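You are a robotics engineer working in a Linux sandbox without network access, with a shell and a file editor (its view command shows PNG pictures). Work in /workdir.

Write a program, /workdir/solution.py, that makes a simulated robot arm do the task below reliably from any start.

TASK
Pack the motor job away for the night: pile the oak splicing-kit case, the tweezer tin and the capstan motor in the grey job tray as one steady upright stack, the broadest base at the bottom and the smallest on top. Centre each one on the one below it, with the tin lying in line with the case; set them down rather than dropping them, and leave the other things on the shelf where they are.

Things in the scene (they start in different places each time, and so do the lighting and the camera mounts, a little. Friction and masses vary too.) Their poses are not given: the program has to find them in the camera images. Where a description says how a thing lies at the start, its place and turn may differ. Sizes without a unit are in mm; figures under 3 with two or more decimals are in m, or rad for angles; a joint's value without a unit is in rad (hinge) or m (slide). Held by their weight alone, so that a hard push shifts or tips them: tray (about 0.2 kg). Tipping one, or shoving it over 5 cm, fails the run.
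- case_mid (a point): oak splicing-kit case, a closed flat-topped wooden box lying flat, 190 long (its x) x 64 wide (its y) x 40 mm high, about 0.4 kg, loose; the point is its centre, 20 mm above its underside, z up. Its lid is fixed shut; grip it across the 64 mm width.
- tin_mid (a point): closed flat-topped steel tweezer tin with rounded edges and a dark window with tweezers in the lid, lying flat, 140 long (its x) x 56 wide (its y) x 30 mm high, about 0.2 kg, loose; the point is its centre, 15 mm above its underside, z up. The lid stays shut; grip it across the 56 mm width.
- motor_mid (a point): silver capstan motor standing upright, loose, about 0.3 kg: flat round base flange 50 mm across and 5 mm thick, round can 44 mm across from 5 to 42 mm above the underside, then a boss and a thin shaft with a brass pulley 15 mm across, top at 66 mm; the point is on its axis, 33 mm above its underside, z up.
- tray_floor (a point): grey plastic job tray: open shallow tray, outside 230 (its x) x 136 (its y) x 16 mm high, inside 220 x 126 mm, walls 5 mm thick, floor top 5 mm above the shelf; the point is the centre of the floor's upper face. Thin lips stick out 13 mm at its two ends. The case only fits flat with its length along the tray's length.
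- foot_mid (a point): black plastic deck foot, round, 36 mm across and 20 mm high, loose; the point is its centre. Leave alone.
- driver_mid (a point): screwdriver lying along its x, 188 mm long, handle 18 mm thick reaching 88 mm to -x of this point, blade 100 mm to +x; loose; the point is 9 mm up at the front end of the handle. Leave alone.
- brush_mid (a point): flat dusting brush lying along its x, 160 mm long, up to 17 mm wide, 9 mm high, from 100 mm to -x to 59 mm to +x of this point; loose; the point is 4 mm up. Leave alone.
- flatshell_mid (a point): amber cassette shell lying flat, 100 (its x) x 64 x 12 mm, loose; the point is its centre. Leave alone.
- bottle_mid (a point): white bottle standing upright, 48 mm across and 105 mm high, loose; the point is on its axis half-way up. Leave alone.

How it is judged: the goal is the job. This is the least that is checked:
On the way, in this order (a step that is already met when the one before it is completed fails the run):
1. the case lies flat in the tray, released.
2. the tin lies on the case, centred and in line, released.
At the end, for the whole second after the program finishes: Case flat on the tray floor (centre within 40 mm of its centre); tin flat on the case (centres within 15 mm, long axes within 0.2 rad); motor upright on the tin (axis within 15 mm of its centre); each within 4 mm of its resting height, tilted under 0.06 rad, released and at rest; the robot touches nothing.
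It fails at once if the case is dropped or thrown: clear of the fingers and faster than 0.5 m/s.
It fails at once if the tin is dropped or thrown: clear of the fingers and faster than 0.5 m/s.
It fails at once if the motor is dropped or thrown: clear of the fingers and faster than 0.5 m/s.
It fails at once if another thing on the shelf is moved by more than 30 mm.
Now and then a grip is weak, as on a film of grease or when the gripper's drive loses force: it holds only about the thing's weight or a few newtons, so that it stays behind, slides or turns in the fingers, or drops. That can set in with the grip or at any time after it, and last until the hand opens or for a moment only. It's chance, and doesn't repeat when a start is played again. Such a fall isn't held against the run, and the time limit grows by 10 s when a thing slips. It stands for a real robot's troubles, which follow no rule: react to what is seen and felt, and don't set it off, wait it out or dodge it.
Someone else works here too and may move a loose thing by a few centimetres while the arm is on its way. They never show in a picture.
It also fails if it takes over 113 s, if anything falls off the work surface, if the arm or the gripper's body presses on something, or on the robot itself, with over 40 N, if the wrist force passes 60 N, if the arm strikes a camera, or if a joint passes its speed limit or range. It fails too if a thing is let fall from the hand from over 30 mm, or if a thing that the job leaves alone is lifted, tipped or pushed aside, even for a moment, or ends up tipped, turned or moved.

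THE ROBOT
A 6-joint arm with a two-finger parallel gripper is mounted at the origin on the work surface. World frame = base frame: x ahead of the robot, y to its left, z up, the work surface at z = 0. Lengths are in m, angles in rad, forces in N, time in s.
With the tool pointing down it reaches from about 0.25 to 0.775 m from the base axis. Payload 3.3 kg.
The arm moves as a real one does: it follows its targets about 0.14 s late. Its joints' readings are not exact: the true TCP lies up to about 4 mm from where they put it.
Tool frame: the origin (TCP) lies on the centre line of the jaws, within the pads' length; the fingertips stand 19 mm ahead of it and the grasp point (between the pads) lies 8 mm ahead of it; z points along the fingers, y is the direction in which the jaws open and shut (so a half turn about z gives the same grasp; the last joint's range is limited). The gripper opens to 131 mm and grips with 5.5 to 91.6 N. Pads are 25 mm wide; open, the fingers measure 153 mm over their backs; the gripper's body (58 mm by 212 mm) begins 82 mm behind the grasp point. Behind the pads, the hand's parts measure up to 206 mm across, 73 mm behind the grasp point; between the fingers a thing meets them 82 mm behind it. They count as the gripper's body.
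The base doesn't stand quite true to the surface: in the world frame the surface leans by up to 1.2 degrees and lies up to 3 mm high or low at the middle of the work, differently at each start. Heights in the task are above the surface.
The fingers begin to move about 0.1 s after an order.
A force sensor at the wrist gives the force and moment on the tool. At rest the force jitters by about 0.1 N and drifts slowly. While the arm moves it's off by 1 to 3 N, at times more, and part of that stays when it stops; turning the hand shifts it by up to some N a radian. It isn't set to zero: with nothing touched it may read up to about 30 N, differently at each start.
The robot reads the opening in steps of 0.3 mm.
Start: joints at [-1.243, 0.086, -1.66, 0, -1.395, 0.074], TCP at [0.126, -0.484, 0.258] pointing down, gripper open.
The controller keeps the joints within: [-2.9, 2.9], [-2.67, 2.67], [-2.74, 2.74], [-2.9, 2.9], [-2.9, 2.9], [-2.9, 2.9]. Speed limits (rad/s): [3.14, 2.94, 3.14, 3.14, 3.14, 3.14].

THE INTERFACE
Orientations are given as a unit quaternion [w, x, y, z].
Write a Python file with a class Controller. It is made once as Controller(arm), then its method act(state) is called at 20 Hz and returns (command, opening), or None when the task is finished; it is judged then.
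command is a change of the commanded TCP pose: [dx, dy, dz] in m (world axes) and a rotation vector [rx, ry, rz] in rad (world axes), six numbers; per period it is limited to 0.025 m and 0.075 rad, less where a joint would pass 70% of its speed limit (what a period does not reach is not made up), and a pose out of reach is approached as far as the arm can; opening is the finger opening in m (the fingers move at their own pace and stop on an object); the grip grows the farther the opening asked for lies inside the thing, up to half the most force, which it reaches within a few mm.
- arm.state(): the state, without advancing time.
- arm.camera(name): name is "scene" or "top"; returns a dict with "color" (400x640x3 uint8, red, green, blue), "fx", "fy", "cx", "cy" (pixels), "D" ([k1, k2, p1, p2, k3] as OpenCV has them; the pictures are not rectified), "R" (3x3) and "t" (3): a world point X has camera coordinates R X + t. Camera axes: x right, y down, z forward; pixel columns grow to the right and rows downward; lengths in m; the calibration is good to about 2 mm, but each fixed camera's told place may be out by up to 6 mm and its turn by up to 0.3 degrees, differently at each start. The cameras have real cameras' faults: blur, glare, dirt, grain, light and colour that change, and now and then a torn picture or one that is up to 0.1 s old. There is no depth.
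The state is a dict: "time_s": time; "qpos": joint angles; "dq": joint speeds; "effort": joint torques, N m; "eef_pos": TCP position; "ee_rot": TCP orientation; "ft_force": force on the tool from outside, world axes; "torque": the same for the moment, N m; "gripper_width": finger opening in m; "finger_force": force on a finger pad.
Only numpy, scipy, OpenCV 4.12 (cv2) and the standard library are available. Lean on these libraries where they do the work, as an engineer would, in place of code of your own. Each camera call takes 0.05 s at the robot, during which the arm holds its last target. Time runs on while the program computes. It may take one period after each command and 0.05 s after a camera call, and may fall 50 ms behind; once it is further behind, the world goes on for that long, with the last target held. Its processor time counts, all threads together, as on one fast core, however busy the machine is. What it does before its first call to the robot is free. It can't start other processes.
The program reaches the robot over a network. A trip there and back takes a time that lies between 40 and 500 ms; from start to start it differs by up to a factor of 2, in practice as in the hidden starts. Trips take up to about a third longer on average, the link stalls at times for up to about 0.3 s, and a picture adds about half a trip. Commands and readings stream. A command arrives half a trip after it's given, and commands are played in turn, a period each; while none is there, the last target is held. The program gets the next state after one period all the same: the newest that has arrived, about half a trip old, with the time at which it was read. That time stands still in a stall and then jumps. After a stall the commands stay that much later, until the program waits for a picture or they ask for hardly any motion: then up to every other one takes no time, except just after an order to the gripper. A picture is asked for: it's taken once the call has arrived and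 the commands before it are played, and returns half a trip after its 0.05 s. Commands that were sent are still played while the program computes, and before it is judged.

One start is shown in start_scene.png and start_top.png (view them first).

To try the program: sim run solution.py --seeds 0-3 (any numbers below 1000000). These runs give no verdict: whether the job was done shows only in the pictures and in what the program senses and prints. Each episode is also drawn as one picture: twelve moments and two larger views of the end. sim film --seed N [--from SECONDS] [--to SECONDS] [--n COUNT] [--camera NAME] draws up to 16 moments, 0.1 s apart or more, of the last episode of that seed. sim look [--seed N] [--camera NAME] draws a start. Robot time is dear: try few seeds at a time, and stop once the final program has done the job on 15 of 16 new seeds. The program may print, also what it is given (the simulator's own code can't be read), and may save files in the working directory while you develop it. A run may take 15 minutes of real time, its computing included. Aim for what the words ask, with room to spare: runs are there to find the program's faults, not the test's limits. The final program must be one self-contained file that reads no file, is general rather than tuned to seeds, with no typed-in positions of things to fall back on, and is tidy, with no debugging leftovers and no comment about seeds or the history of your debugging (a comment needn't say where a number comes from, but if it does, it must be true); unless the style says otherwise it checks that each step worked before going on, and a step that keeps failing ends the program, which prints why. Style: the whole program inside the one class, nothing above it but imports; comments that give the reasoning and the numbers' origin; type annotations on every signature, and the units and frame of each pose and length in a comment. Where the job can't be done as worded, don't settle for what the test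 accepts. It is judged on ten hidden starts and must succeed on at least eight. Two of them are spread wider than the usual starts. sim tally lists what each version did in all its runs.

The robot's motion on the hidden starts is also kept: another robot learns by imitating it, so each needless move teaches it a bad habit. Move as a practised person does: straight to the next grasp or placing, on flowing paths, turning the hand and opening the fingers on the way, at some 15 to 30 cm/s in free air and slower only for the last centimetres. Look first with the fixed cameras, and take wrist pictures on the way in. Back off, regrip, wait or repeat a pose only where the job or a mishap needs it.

View /workdir/start_scene.png

View /workdir/start_top.png

```bash
cd /workdir; ls -la; sim --help; sim run --help; sim look --help; sim film --help; nproc; python3 -c "import cv2,scipy,numpy;print(cv2.__version__,scipy.__version__,numpy.__version__)"
```

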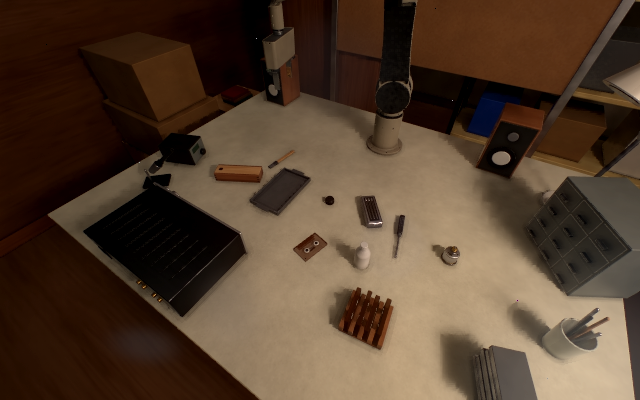

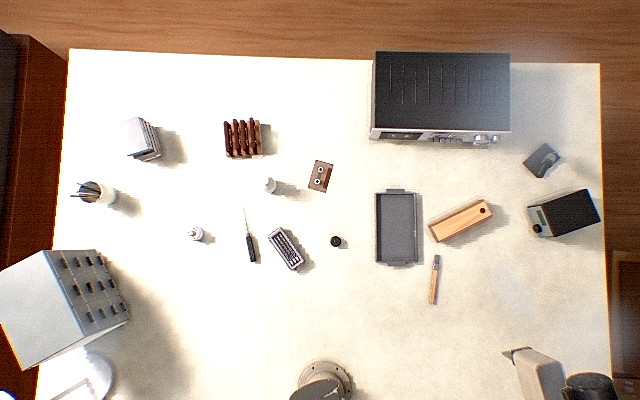

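```text
total 660
drwxr-xr-x  3 agent agent   4096 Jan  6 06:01 .
drwxr-xr-x 23 root  root    4096 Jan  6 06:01 ..
drwxr-xr-x  2 agent agent   4096 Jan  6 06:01 pics
-rw-r--r--  1 agent agent 266769 Jan  1  1970 start_scene.png
-rw-r--r--  1 agent agent 392250 Jan  1  1970 start_top.png
usage: sim [-h] {run,look,film,tally} ...

positional arguments:
  {run,look,film,tally}

options:
  -h, --help            show this help message and exit
usage: sim run [-h] [--seeds SEEDS] [--film] program

positional arguments:
  program

options:
  -h, --help     show this help message and exit
  --seeds SEEDS
  --film
usage: sim look [-h] [--seed SEED] [--camera CAMERA]

options:
  -h, --help       show this help message and exit
  --seed SEED
  --camera CAMERA
usage: sim film [-h] [--seed SEED] [--from START] [--to STOP] [--n N]
                [--camera CAMERA]

options:
  -h, --help       show this help message and exit
  --seed SEED
  --from START
  --to STOP
  --n N
  --camera CAMERA
4
4.12.0 1.16.1 2.3.5
```

```bash
cd /workdir; ls pics; sim look --seed 1; sim look --seed 2 --camera top; ls pics; sim tally; which gcc g++; python3 -c "import matplotlib; print(matplotlib.__version__)"; pip list 2>/dev/null
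```

```text
picture: /workdir/pics/look_1.png
picture: /workdir/pics/look_2.png
look_1.png
look_2.png
no runs yet
which: no gcc in (/usr/local/sbin:/usr/local/bin:/usr/sbin:/usr/bin:/sbin:/bin)
which: no g++ in (/usr/local/sbin:/usr/local/bin:/usr/sbin:/usr/bin:/sbin:/bin)
Traceback (most recent call last):
  File "<string>", line 1, in <module>
    import matplotlib; print(matplotlib.__version__)
    ^^^^^^^^^^^^^^^^^
ModuleNotFoundError: No module named 'matplotlib'
```

View /workdir/pics/look_1.png

View /workdir/pics/look_2.png

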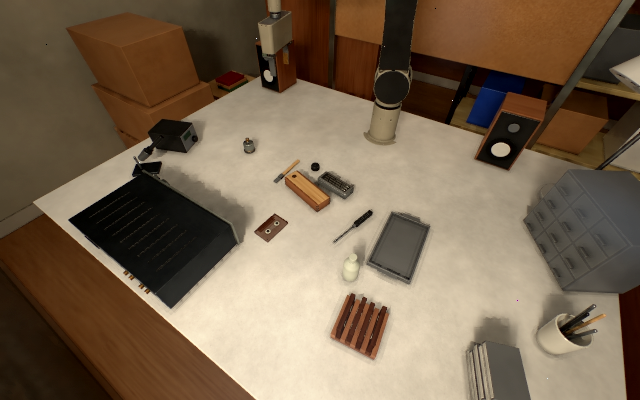

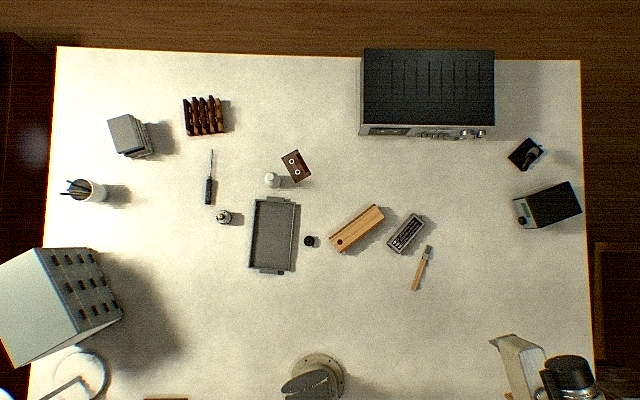

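```bash
cd /workdir; mkdir -p data dev; cat > dev/cap.py <<'E'
import numpy as np, pickle, time, os
class Controller:
    def __init__(s, arm):
        s.arm=arm
    def act(s, st):
        out={'st':st,'top':[],'scene':[]}
        ts=[st['time_s']]
        for i in range(2):
            for n in('top','scene'):
                out[n].append(s.arm.camera(n)); ts.append(s.arm.state()['time_s'])
        print(ts)
        k=len([f for f in os.listdir('data') if f.startswith('cap')])
        pickle.dump(out,open('data/cap_%d_%d.pkl'%(k,int(abs(out['top'][0]['t'][0])*1e6)),'wb'))
        print(k,{a:np.round(b,4) for a,b in st.items()})
        for n in('top','scene'):
            c=out[n][0]; print(n,{a:np.round(b,4).tolist() for a,b in c.items() if a!='color'}, -np.array(c['R']).T@c['t'])
        return None
E
time sim run dev/cap.py --seeds 0-3; ls data pics
```

```text
seed 0: ran (2.51 s)
  peaks (forces smoothed over 0.04 s; joint_speed as a share of its limit): {'wrist_N': 0.04, 'joint_speed': 0.0}
  printed:
    [0.0, 0.1917, 0.5167, 0.825, 1.1333]
    2 {'time_s': np.float64(0.0), 'qpos': array([-1.2430e+00,  8.6500e-02, -1.6608e+00,  1.0000e-04, -1.3952e+00,
            7.4000e-02]), 'dq': array([ 0.0007, -0.0003, -0.001 , -0.0007, -0.0012,  0.0002]), 'effort': array([-1.03400e-01, -2.80671e+01,  1.91958e+01, -9.75700e-01,
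            5.42000e-02,  3.30000e-03]), 'eef_pos': array([ 0.1255, -0.4838,  0.2571]), 'ee_rot': array([-3.000e-04,  7.909e-01, -6.119e-01, -3.000e-04]), 'ft_force': array([ 2.7117,  4.9686, -8.3069]), 'torque': array([ 0.1728, -0.0125,  0.05  ]), 'finger_force': np.float64(0.0), 'gripper_width': np.float64(0.1311)}
    top {'fx': 393.3, 'fy': 393.3, 'cx': 324.5, 'cy': 206.6, 'D': [0.0516, 0.0, 0.0, 0.0, 0.0], 'R': [[-0.0074, -0.9999, -0.0094], [-0.9961, 0.0081, -0.0883], [0.0884, 0.0087, -0.9961]], 't': [-0.0102, 0.5703, 1.2703]} [ 0.45573275 -0.02584971  1.31549773]
    scene {'fx': 276.7778, 'fy': 276.7778, 'cx': 319.5, 'cy': 199.5, 'D': [0.0016, 0.0, 0.0, 0.0, 0.0], 'R': [[-0.5793, 0.8149, 0.0172], [0.6084, 0.4464, -0.6562], [-0.5425, -0.3697, -0.7544]], 't': [0.3182, -0.2975, 1.3392]} [1.09176815 0.36849295 0.809607  ]
seed 1: ran (2.78 s)
  peaks (forces smoothed over 0.04 s; joint_speed as a share of its limit): {'wrist_N': 0.02, 'joint_speed': 0.0}
  printed:
    [0.0, 0.25, 0.6583, 0.9917, 1.3917]
    0 {'time_s': np.float64(0.0), 'qpos': array([-1.2430e+00,  8.6500e-02, -1.6608e+00,  1.0000e-04, -1.3952e+00,
            7.4000e-02]), 'dq': array([-0.    ,  0.0003, -0.0013,  0.0001,  0.0021,  0.0012]), 'effort': array([ 3.58000e-01, -2.21854e+01,  1.91552e+01, -9.06700e-01,
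            4.05000e-02,  7.50000e-03]), 'eef_pos': array([ 0.1255, -0.4838,  0.2571]), 'ee_rot': array([-3.000e-04,  7.909e-01, -6.119e-01, -3.000e-04]), 'ft_force': array([ 0.6727, -4.9101, -2.1467]), 'torque': array([0.0217, 0.0023, 0.0185]), 'finger_force': np.float64(0.0), 'gripper_width': np.float64(0.1311)}
    top {'fx': 393.3, 'fy': 393.3, 'cx': 324.5, 'cy': 206.6, 'D': [0.0516, 0.0, 0.0, 0.0, 0.0], 'R': [[-0.0201, -0.9998, -0.0016], [-0.9965, 0.0202, -0.0809], [0.0809, -0.0, -0.9967]], 't': [0.0122, 0.5663, 1.2941]} [4.59887591e-01 8.31372964e-04 1.33571037e+00]
    scene {'fx': 276.7778, 'fy': 276.7778, 'cx': 319.5, 'cy': 199.5, 'D': [0.0016, 0.0, 0.0, 0.0, 0.0], 'R': [[-0.5448, 0.8384, 0.0145], [0.6107, 0.4086, -0.6783], [-0.5746, -0.3607, -0.7346]], 't': [0.2928, -0.3096, 1.3195]} [1.10684798 0.35690054 0.75505587]
seed 2: ran (2.68 s)
  peaks (forces smoothed over 0.04 s; joint_speed as a share of its limit): {'wrist_N': 0.03, 'joint_speed': 0.0}
  printed:
    [0.0, 0.275, 0.6083, 0.95, 1.2917]
    1 {'time_s': np.float64(0.0), 'qpos': array([-1.2430e+00,  8.6500e-02, -1.6608e+00,  1.0000e-04, -1.3952e+00,
            7.4000e-02]), 'dq': array([-0.0003, -0.0005,  0.0004, -0.    ,  0.0001, -0.0007]), 'effort': array([-2.0890e-01, -2.8032e+01,  1.9204e+01, -9.9180e-01,  5.7600e-02,
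           -5.8000e-03]), 'eef_pos': array([ 0.1255, -0.4838,  0.2571]), 'ee_rot': array([-3.000e-04,  7.909e-01, -6.119e-01, -3.000e-04]), 'ft_force': array([-0.2049, -1.7285, -7.1749]), 'torque': array([ 0.0301, -0.1089,  0.0269]), 'finger_force': np.float64(0.0), 'gripper_width': np.float64(0.1311)}
    top {'fx': 393.3, 'fy': 393.3, 'cx': 324.5, 'cy': 206.6, 'D': [0.0516, 0.0, 0.0, 0.0, 0.0], 'R': [[0.0145, -0.9998, 0.0101], [-0.9952, -0.0154, -0.097], [0.0972, -0.0086, -0.9952]], 't': [-0.0222, 0.5722, 1.2889]} [ 0.44449023 -0.00225596  1.33847631]
    scene {'fx': 276.7778, 'fy': 276.7778, 'cx': 319.5, 'cy': 199.5, 'D': [0.0016, 0.0, 0.0, 0.0, 0.0], 'R': [[-0.5753, 0.8179, -0.0063], [0.6135, 0.4265, -0.6646], [-0.5409, -0.3862, -0.7472]], 't': [0.3377, -0.3101, 1.3375]} [1.10799817 0.37264946 0.79532614]
seed 3: ran (2.86 s)
  peaks (forces smoothed over 0.04 s; joint_speed as a share of its limit): {'wrist_N': 0.03, 'joint_speed': 0.0}
  printed:
    [0.0, 0.2667, 0.6917, 1.075, 1.45]
    3 {'time_s': np.float64(0.0), 'qpos': array([-1.2430e+00,  8.6500e-02, -1.6608e+00,  1.0000e-04, -1.3952e+00,
            7.4000e-02]), 'dq': array([-0.0005,  0.0005,  0.0003,  0.0007, -0.0004, -0.0007]), 'effort': array([-4.50000e-01, -2.85275e+01,  1.91148e+01, -1.02520e+00,
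            1.60000e-02, -1.10000e-03]), 'eef_pos': array([ 0.1255, -0.4838,  0.2571]), 'ee_rot': array([-3.000e-04,  7.909e-01, -6.119e-01, -3.000e-04]), 'ft_force': array([2.3979, 0.1097, 0.4571]), 'torque': array([-0.0108, -0.0294,  0.0264]), 'finger_force': np.float64(0.0), 'gripper_width': np.float64(0.1311)}
    top {'fx': 393.3, 'fy': 393.3, 'cx': 324.5, 'cy': 206.6, 'D': [0.0516, 0.0, 0.0, 0.0, 0.0], 'R': [[0.0236, -0.9996, -0.0126], [-0.9961, -0.0224, -0.0859], [0.0856, 0.0146, -0.9962]], 't': [-0.0016, 0.5485, 1.2935]} [ 0.43566995 -0.00817866  1.3356841 ]
    scene {'fx': 276.7778, 'fy': 276.7778, 'cx': 319.5, 'cy': 199.5, 'D': [0.0016, 0.0, 0.0, 0.0, 0.0], 'R': [[-0.568, 0.8229, -0.0125], [0.6284, 0.4238, -0.6523], [-0.5314, -0.3784, -0.7579]], 't': [0.3323, -0.3196, 1.3258]} [1.09422977 0.36362252 0.80053283]
4 run
data:
cap_0_12244.pkl
cap_1_22174.pkl
cap_2_10190.pkl
cap_3_1585.pkl

pics:
look_1.png
look_2.png

real	0m11.128s
user	0m0.044s
sys	0m0.021s
```

```bash
cd /workdir; sed -i '/print(k,{/,/return None/{/return None/!d}' dev/cap.py; sed -i 's/print(ts)/print(ts, int(abs(out["top"][0]["t"][0])*1e6))/' dev/cap.py; sim run dev/cap.py --seeds 4-19 | grep -A0 -E "seed|\[0.0" ; ls data
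cat > dev/mont.py <<'E'
import pickle,glob,cv2,numpy as np,sys
fs=sorted(glob.glob('data/cap_*.pkl'),key=lambda f:(int(f.split('_')[1]),f))
for i,f in enumerate(fs):
    import os; os.rename(f,'data/s%02d.pkl'%i); print(i,f)
fs=sorted(glob.glob('data/s*.pkl'))
for name,(x0,x1,y0,y1) in (('top',(140,520,110,330)),('scene',(160,540,100,320))):
  for b in range(0,len(fs),10):
    ims=[cv2.resize(pickle.load(open(f,'rb'))[name][0]['color'][y0:y1,x0:x1,::-1],None,fx=1.6,fy=1.6,interpolation=cv2.INTER_CUBIC) for f in fs[b:b+10]]
    while len(ims)%3: ims.append(ims[0]*0)
    cv2.imwrite('pics/m_%s%d.png'%(name,b),np.vstack([np.hstack(ims[i:i+3]) for i in range(0,len(ims),3)]))
E
python3 dev/mont.py
```

View /workdir/pics/m_top0.png

View /workdir/pics/m_top10.png

View /workdir/pics/m_scene0.png

```text
seed 4: ran (2.37 s)
--
    [0.0, 0.2083, 0.4417, 0.7167, 0.9917] 1160
seed 5: ran (2.66 s)
--
    [0.0, 0.4333, 0.7, 0.9833, 1.275] 2383
seed 6: ran (2.83 s)
--
    [0.0, 0.2583, 0.6083, 0.95, 1.425] 24697
seed 7: ran (2.5 s)
--
    [0.0, 0.2083, 0.5333, 0.8083, 1.1083] 7041
seed 8: ran (2.39 s)
--
    [0.0, 0.2167, 0.475, 0.75, 1.025] 35389
seed 9: ran (2.53 s)
--
    [0.0, 0.2083, 0.5083, 0.7833, 1.15] 8296
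seed 10: ran (2.72 s)
--
    [0.0, 0.2667, 0.625, 0.9083, 1.3167] 30843
seed 11: ran (2.4 s)
--
    [0.0, 0.2167, 0.4667, 0.7417, 1.025] 10910
seed 12: ran (2.43 s)
--
    [0.0, 0.1917, 0.4833, 0.775, 1.0583] 13149
seed 13: ran (2.63 s)
--
    [0.0, 0.2083, 0.5583, 0.9083, 1.2333] 4703
seed 14: ran (2.53 s)
--
    [0.0, 0.2417, 0.5417, 0.8583, 1.1083] 23078
seed 15: ran (3.05 s)
--
    [0.0, 0.3, 0.7667, 1.1917, 1.6333] 2676
seed 16: ran (2.49 s)
--
    [0.0, 0.2333, 0.5083, 0.7917, 1.0833] 15354
seed 17: ran (2.58 s)
--
    [0.0, 0.2333, 0.55, 0.8833, 1.2] 6360
seed 18: ran (2.95 s)
--
    [0.0, 0.2917, 0.7167, 1.1167, 1.5167] 3630
seed 19: ran (2.52 s)
--
    [0.0, 0.2917, 0.55, 0.8333, 1.1417] 14509
cap_0_12244.pkl
cap_10_10910.pkl
cap_11_8296.pkl
cap_12_13149.pkl
cap_13_4703.pkl
cap_14_23078.pkl
cap_15_2676.pkl
cap_16_15354.pkl
cap_17_3630.pkl
cap_18_6360.pkl
cap_19_14509.pkl
cap_1_22174.pkl
cap_2_10190.pkl
cap_3_1585.pkl
cap_4_7041.pkl
cap_5_2383.pkl
cap_6_1160.pkl
cap_7_24697.pkl
cap_8_35389.pkl
cap_9_30843.pkl
0 data/cap_0_12244.pkl
1 data/cap_1_22174.pkl
2 data/cap_2_10190.pkl
3 data/cap_3_1585.pkl
4 data/cap_4_7041.pkl
5 data/cap_5_2383.pkl
6 data/cap_6_1160.pkl
7 data/cap_7_24697.pkl
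8 data/cap_8_35389.pkl
9 data/cap_9_30843.pkl
10 data/cap_10_10910.pkl
11 data/cap_11_8296.pkl
12 data/cap_12_13149.pkl
13 data/cap_13_4703.pkl
14 data/cap_14_23078.pkl
15 data/cap_15_2676.pkl
16 data/cap_16_15354.pkl
17 data/cap_17_3630.pkl
18 data/cap_18_6360.pkl
19 data/cap_19_14509.pkl
```

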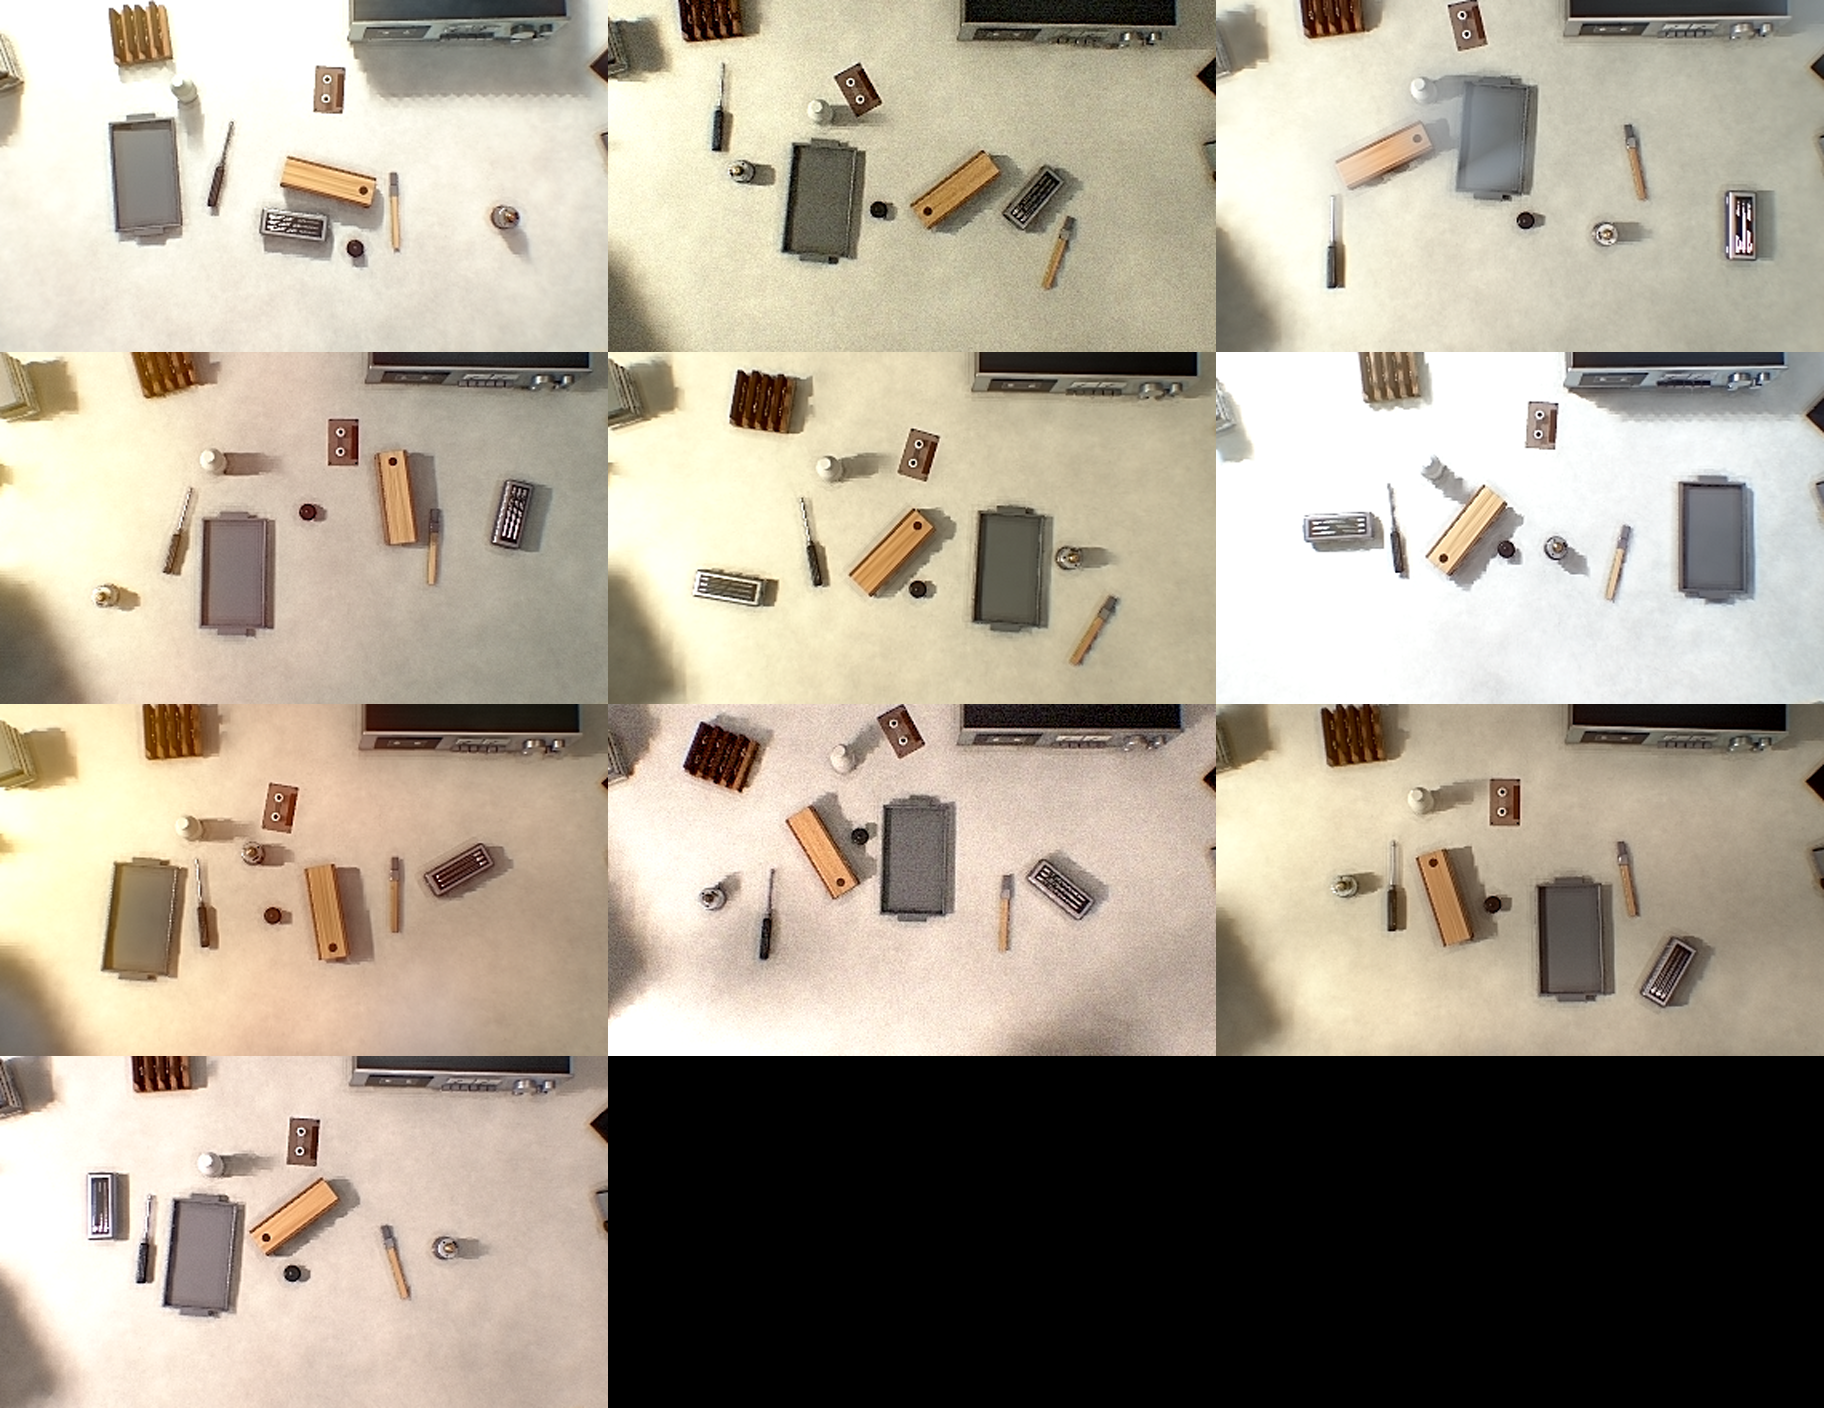

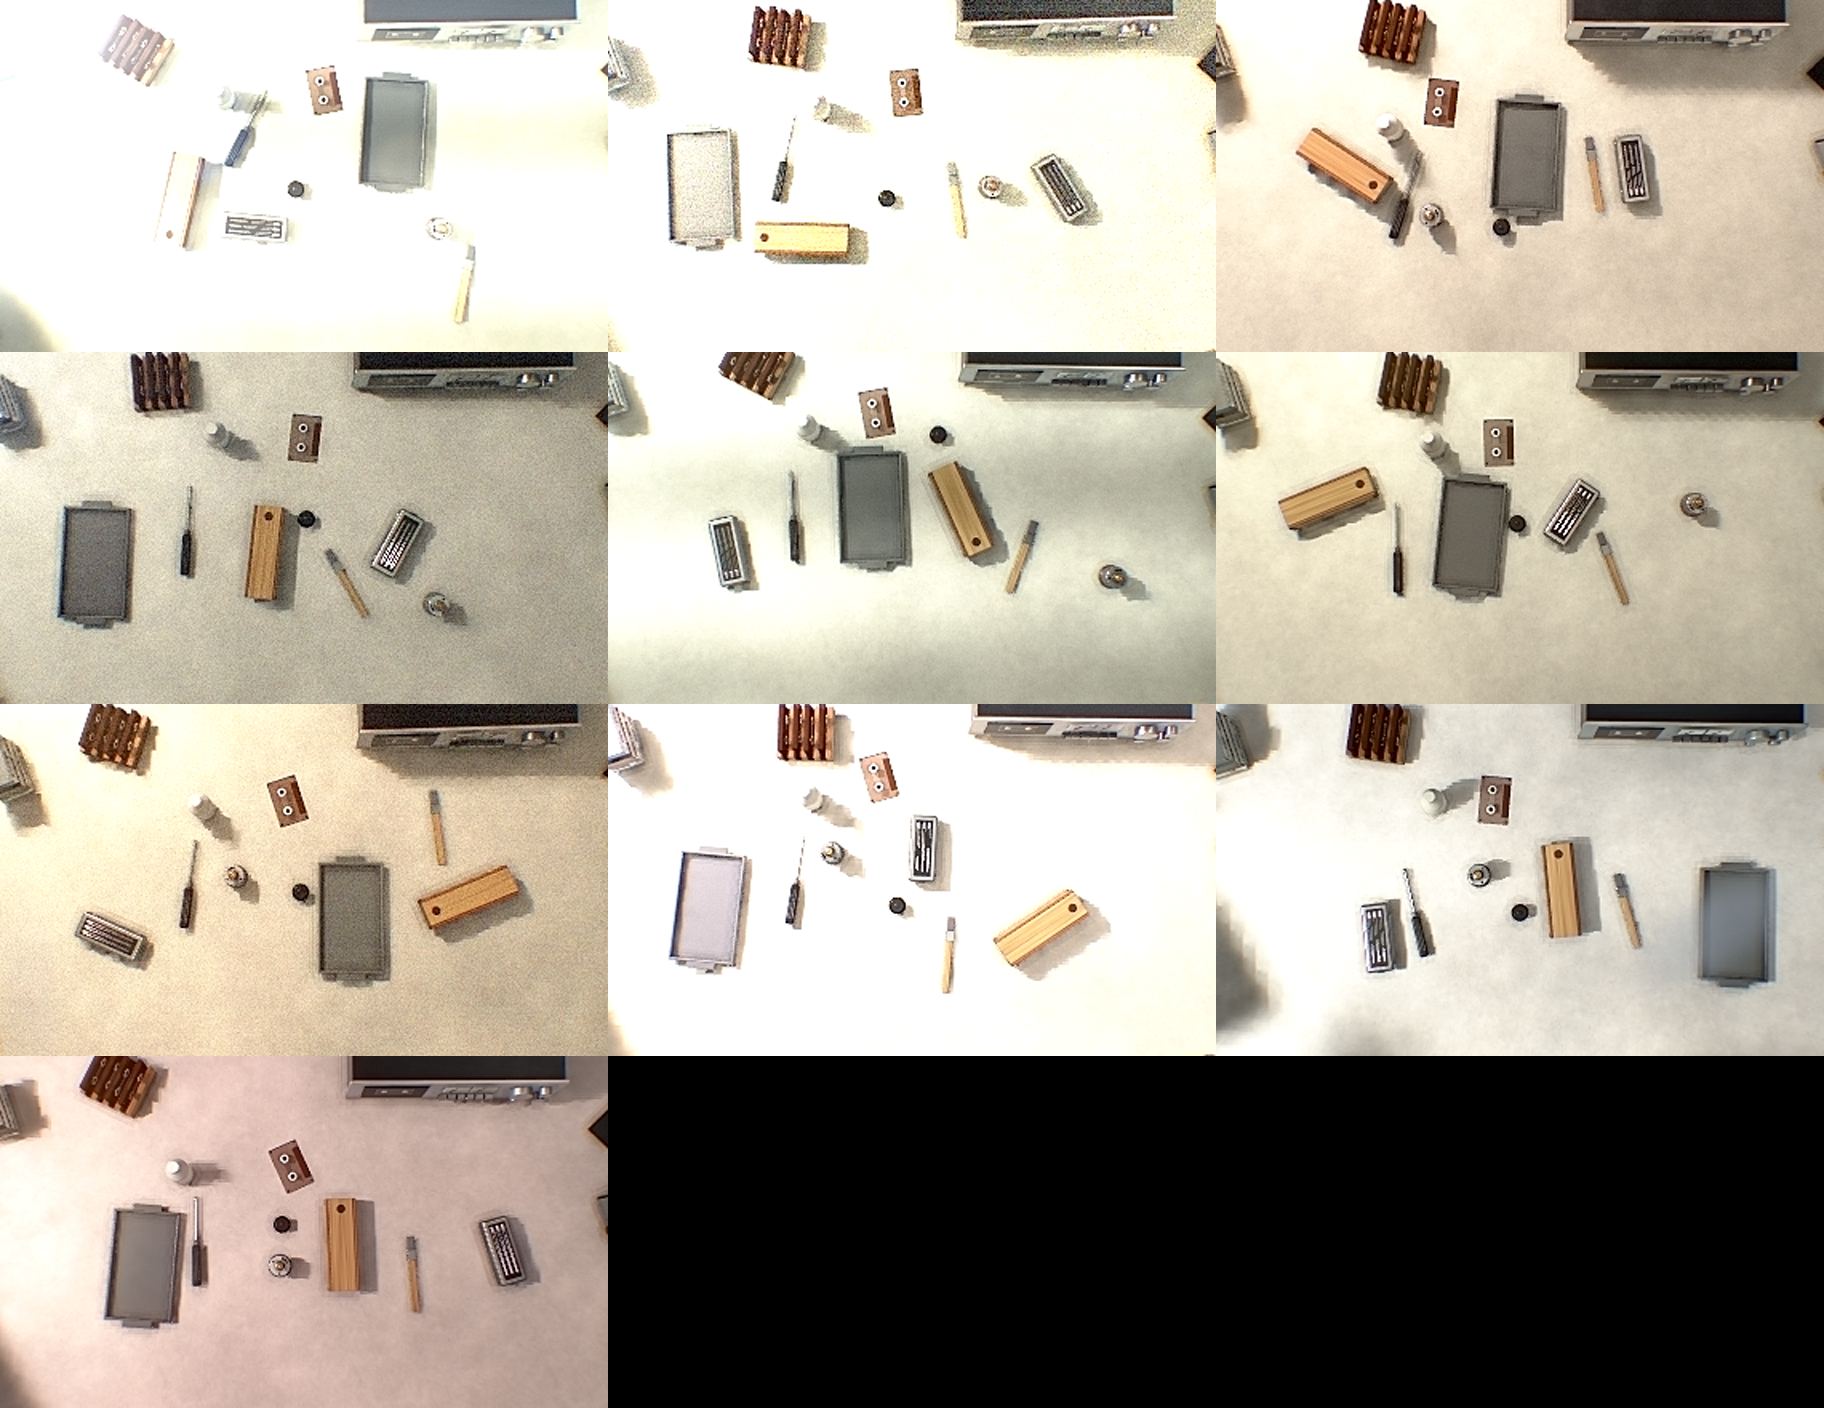

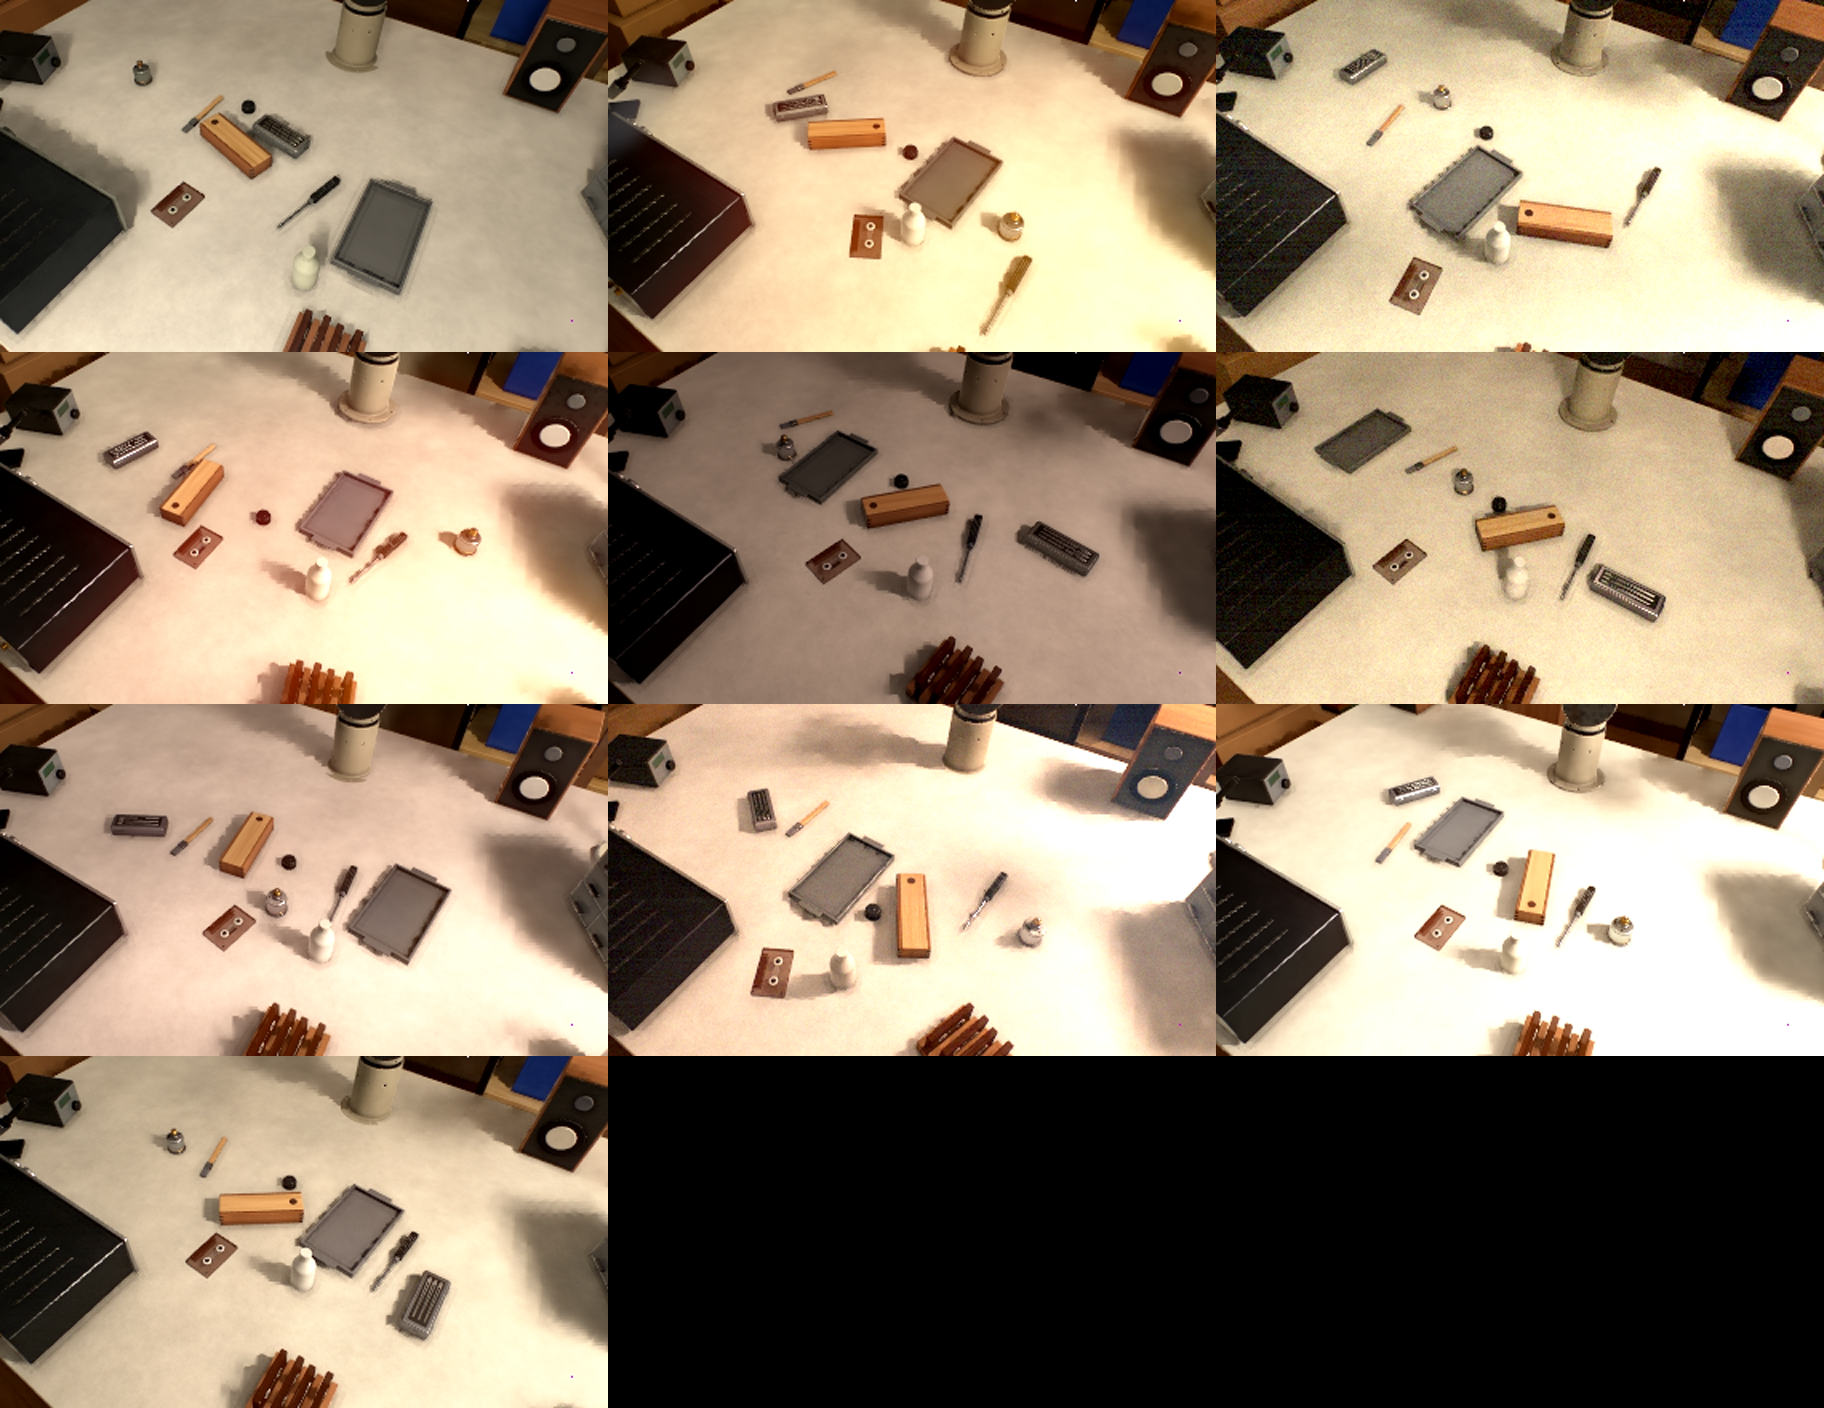

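```bash
cd /workdir; cat > dev/z.py <<'E'
import pickle,glob,cv2,numpy as np,sys
def rect(c,z,x0=.2,x1=.75,y0=-.5,y1=.5,s=.0006):
    X,Y=np.meshgrid(np.arange(x1,x0,-s),np.arange(y1,y0,-s),indexing='ij')
    P=np.stack([X,Y,X*0+z],-1)@np.array(c['R']).T+c['t']; u=P[...,:2]/P[...,2:]; u*=1+c['D'][0]*(u**2).sum(-1,keepdims=True)
    return cv2.remap(c['color'][...,::-1],(u[...,0]*c['fx']+c['cx']).astype('f'),(u[...,1]*c['fy']+c['cy']).astype('f'),cv2.INTER_CUBIC)
if __name__=='__main__':
  d=pickle.load(open('data/s%02d.pkl'%int(sys.argv[1]),'rb'))
  cv2.imwrite('pics/z.png',np.vstack([rect(d['top'][0],.03),rect(d['scene'][0],.03)]))
E
python3 dev/z.py 9
cat > dev/probe.py <<'E'
import numpy as np, pickle, time, os
from scipy.spatial.transform import Rotation as Ro
class Controller:
    def __init__(s, arm):
        s.arm=arm; s.g=s.run(); s.log=[]; s.pics=[]; s.o=.131
    def act(s, st):
        s.st=st
        r=next(s.g,None)
        if r is None:
            pickle.dump((s.log,s.pics),open('data/probe_%d.pkl'%int(abs(s.pics[0][1]['t'][0])*1e6),'wb')); return None
        s.log.append((dict(st),s.p.copy(),s.yaw,s.o)); return r,s.o
    def go(s,p,yaw,T):
        p0,y0=s.p.copy(),s.yaw; n=int(T*20)
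        for i in range(1,n+1):
            u=i/n; u=u*u*(3-2*u); q=p0+(np.array(p)-p0)*u; y=y0+(yaw-y0)*u
            c=np.r_[q-s.p,0,0,y-s.yaw]; s.p,s.yaw=q,y; yield c
    def wait(s,T):
        for i in range(int(T*20)): yield np.zeros(6)
    def look(s):
        a=s.arm.camera('top');b=s.arm.camera('scene'); s.pics.append((s.arm.state(),a,b))
    def run(s):
        s.p=np.array(s.st['eef_pos']); s.yaw=-1.317
        s.look()
        s.o=.09
        for p,y,T in (((.42,-.3,.14),0,2.2),((.45,0,.14),.8,2),((.45,.3,.14),-.6,2),((.28,.1,.14),0,2),((.28,.1,.045),0,1)):
            yield from s.go(p,y,T); yield from s.wait(.7); s.look()
        yield from s.wait(.3)
        f0=s.st['ft_force'][2]
        while s.st['ft_force'][2]-f0<3 and s.p[2]>0:
            s.p[2]-=.0005; yield np.r_[0,0,-.0005,0,0,0]
        yield from s.wait(.8); s.look()
        yield from s.go(s.p+[0,0,.08],0,.8); s.o=.03; yield from s.wait(1.2); s.look()
E
sim run dev/probe.py --seeds 7; ls data pics
```

View /workdir/pics/z.png

```text
seed 7: stopped at 19.78 s: the force at the wrist passed 60 N (19.78 s)
  peaks (forces smoothed over 0.04 s; joint_speed as a share of its limit): {'wrist_N': 62.3, 'joint_speed': 0.47}
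seed 7 drawn, picture: /workdir/pics/film_21_7.png
1 run
data:
s00.pkl
s01.pkl
s02.pkl
s03.pkl
s04.pkl
s05.pkl
s06.pkl
s07.pkl
s08.pkl
s09.pkl
s10.pkl
s11.pkl
s12.pkl
s13.pkl
s14.pkl
s15.pkl
s16.pkl
s17.pkl
s18.pkl
s19.pkl

pics:
film_21_7.png
look_1.png
look_2.png
m_scene0.png
m_scene10.png
m_top0.png
m_top10.png
z.png
```

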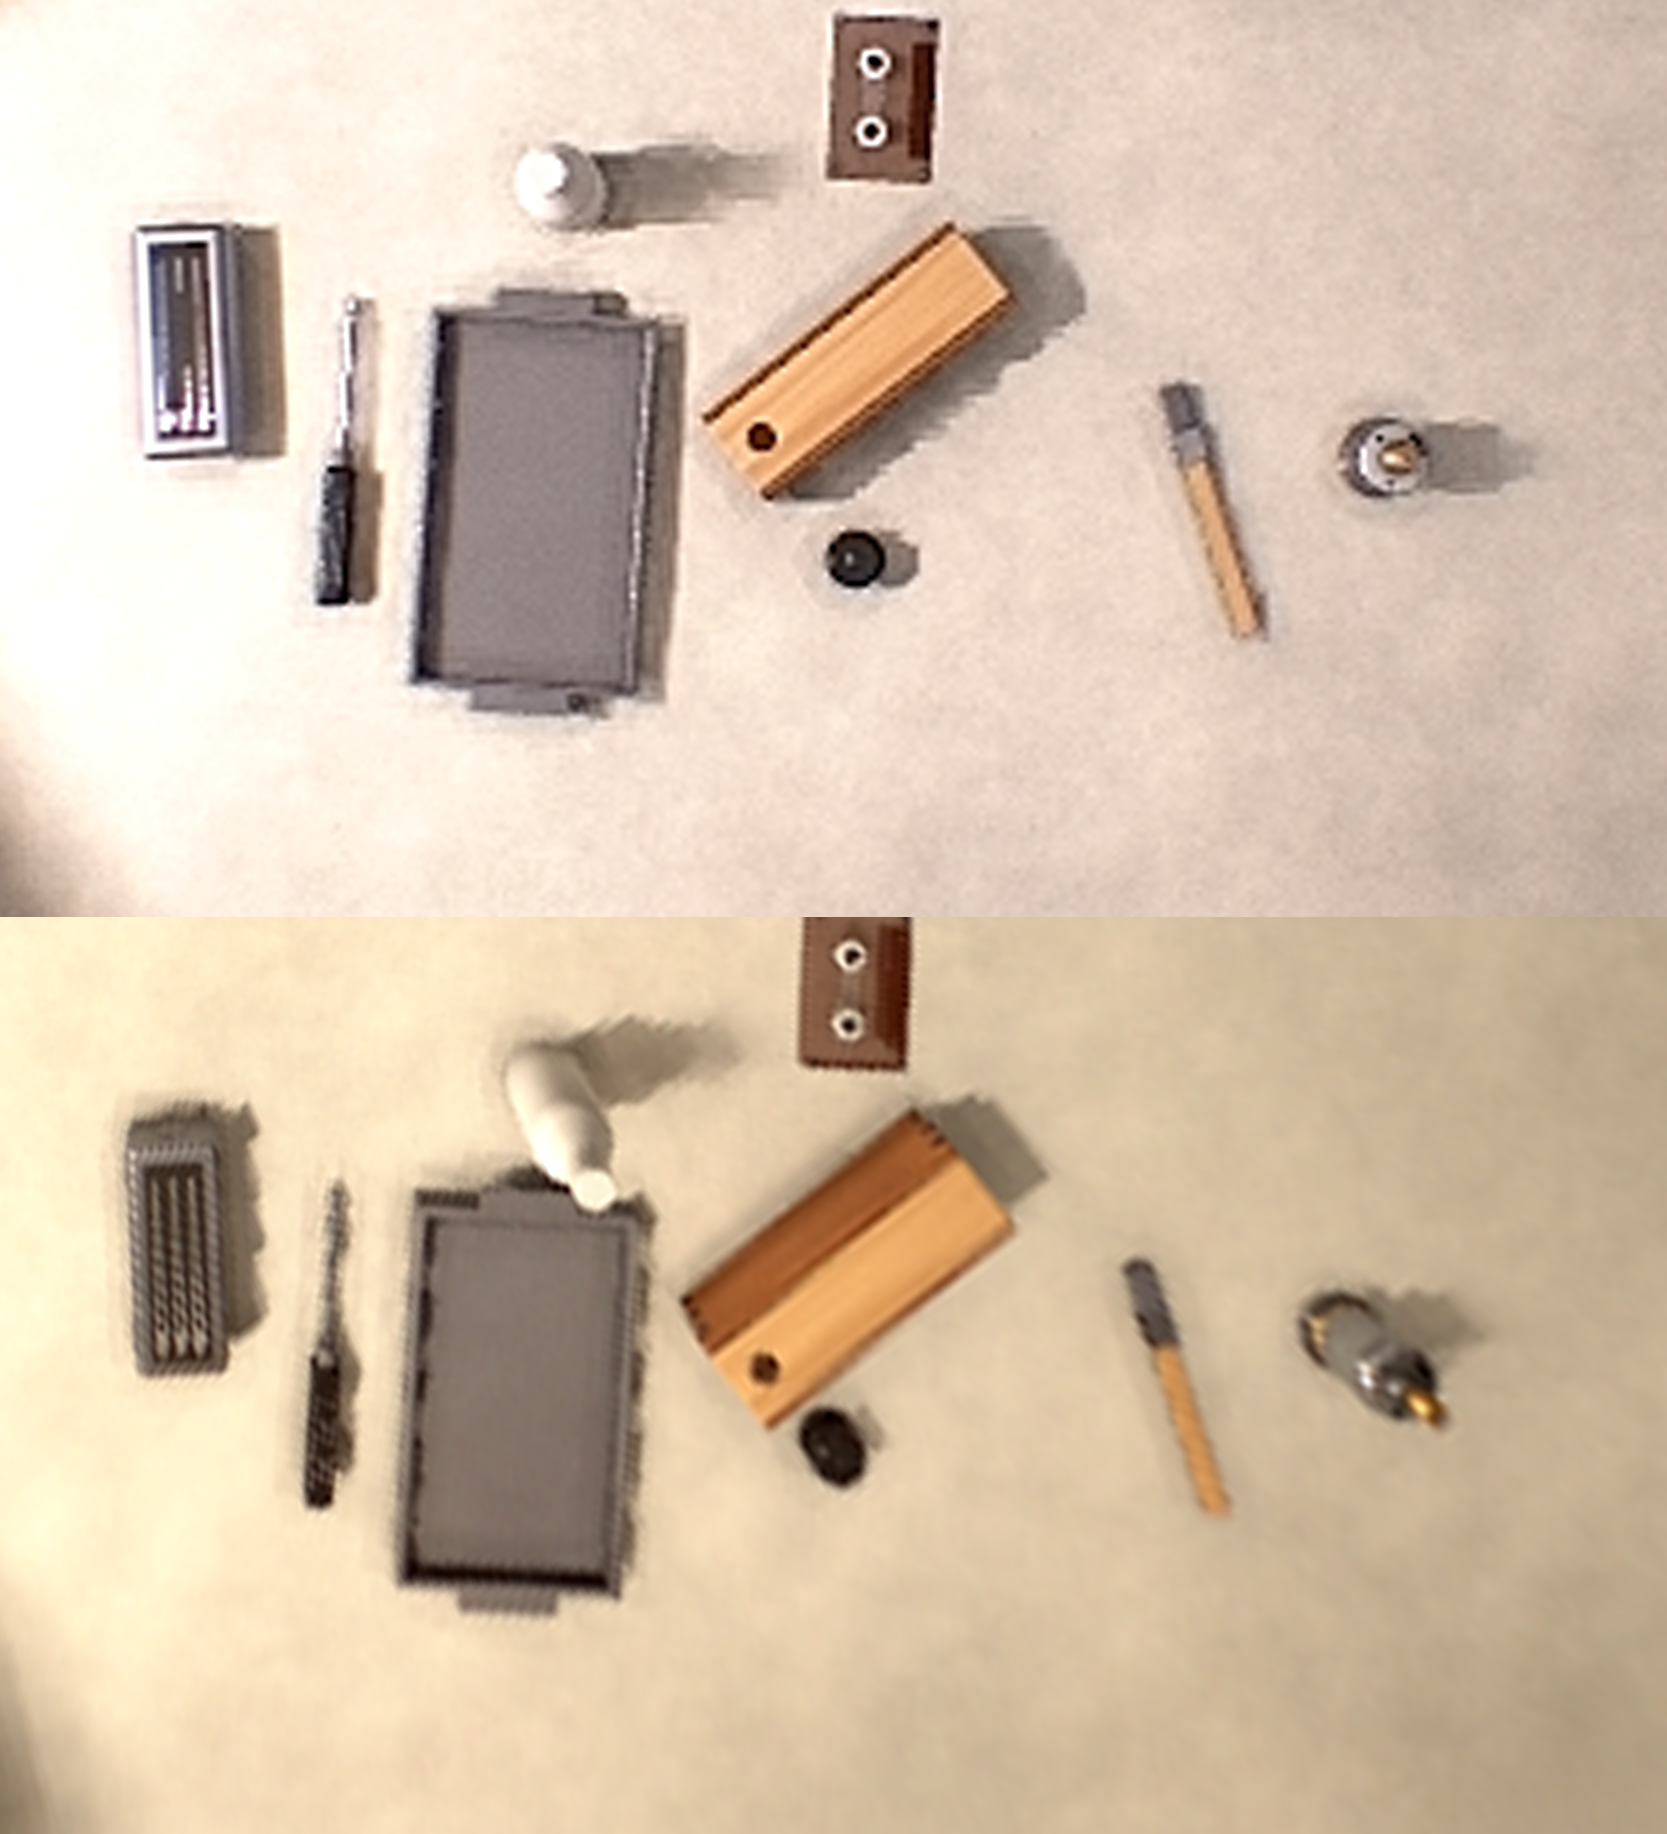

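View /workdir/pics/film_21_7.png

```bash
cd /workdir; sim film --seed 7 --from 6 --to 19 --n 4 --camera foo; sim film --seed 7 --from 3 --to 19 --n 6 --camera scene
```

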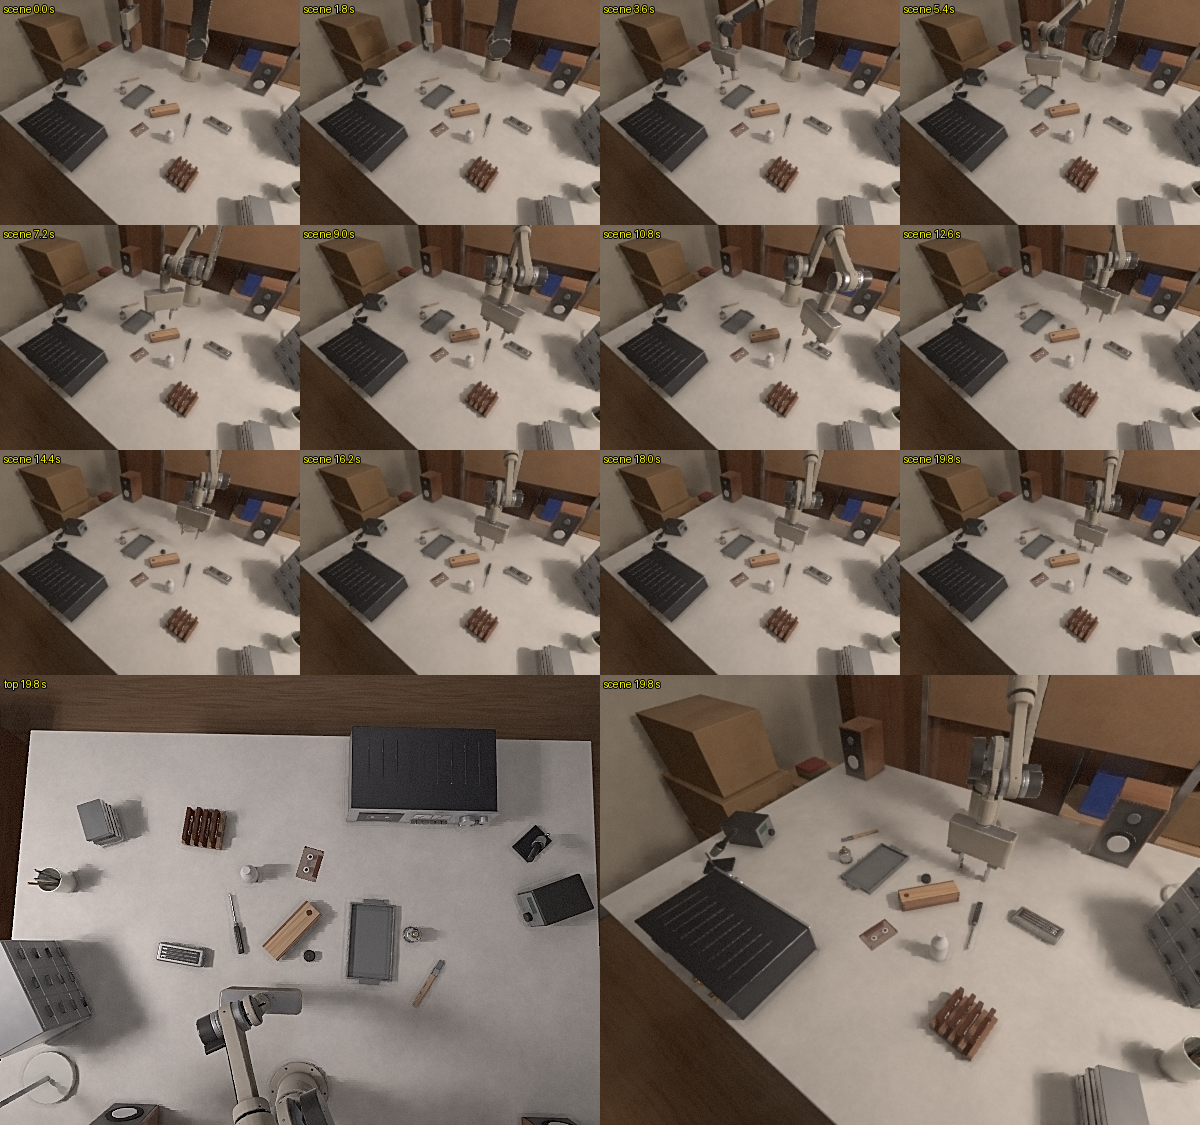

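```text
picture: /workdir/pics/part_0_7.png
refused: cameras: scene, top
```

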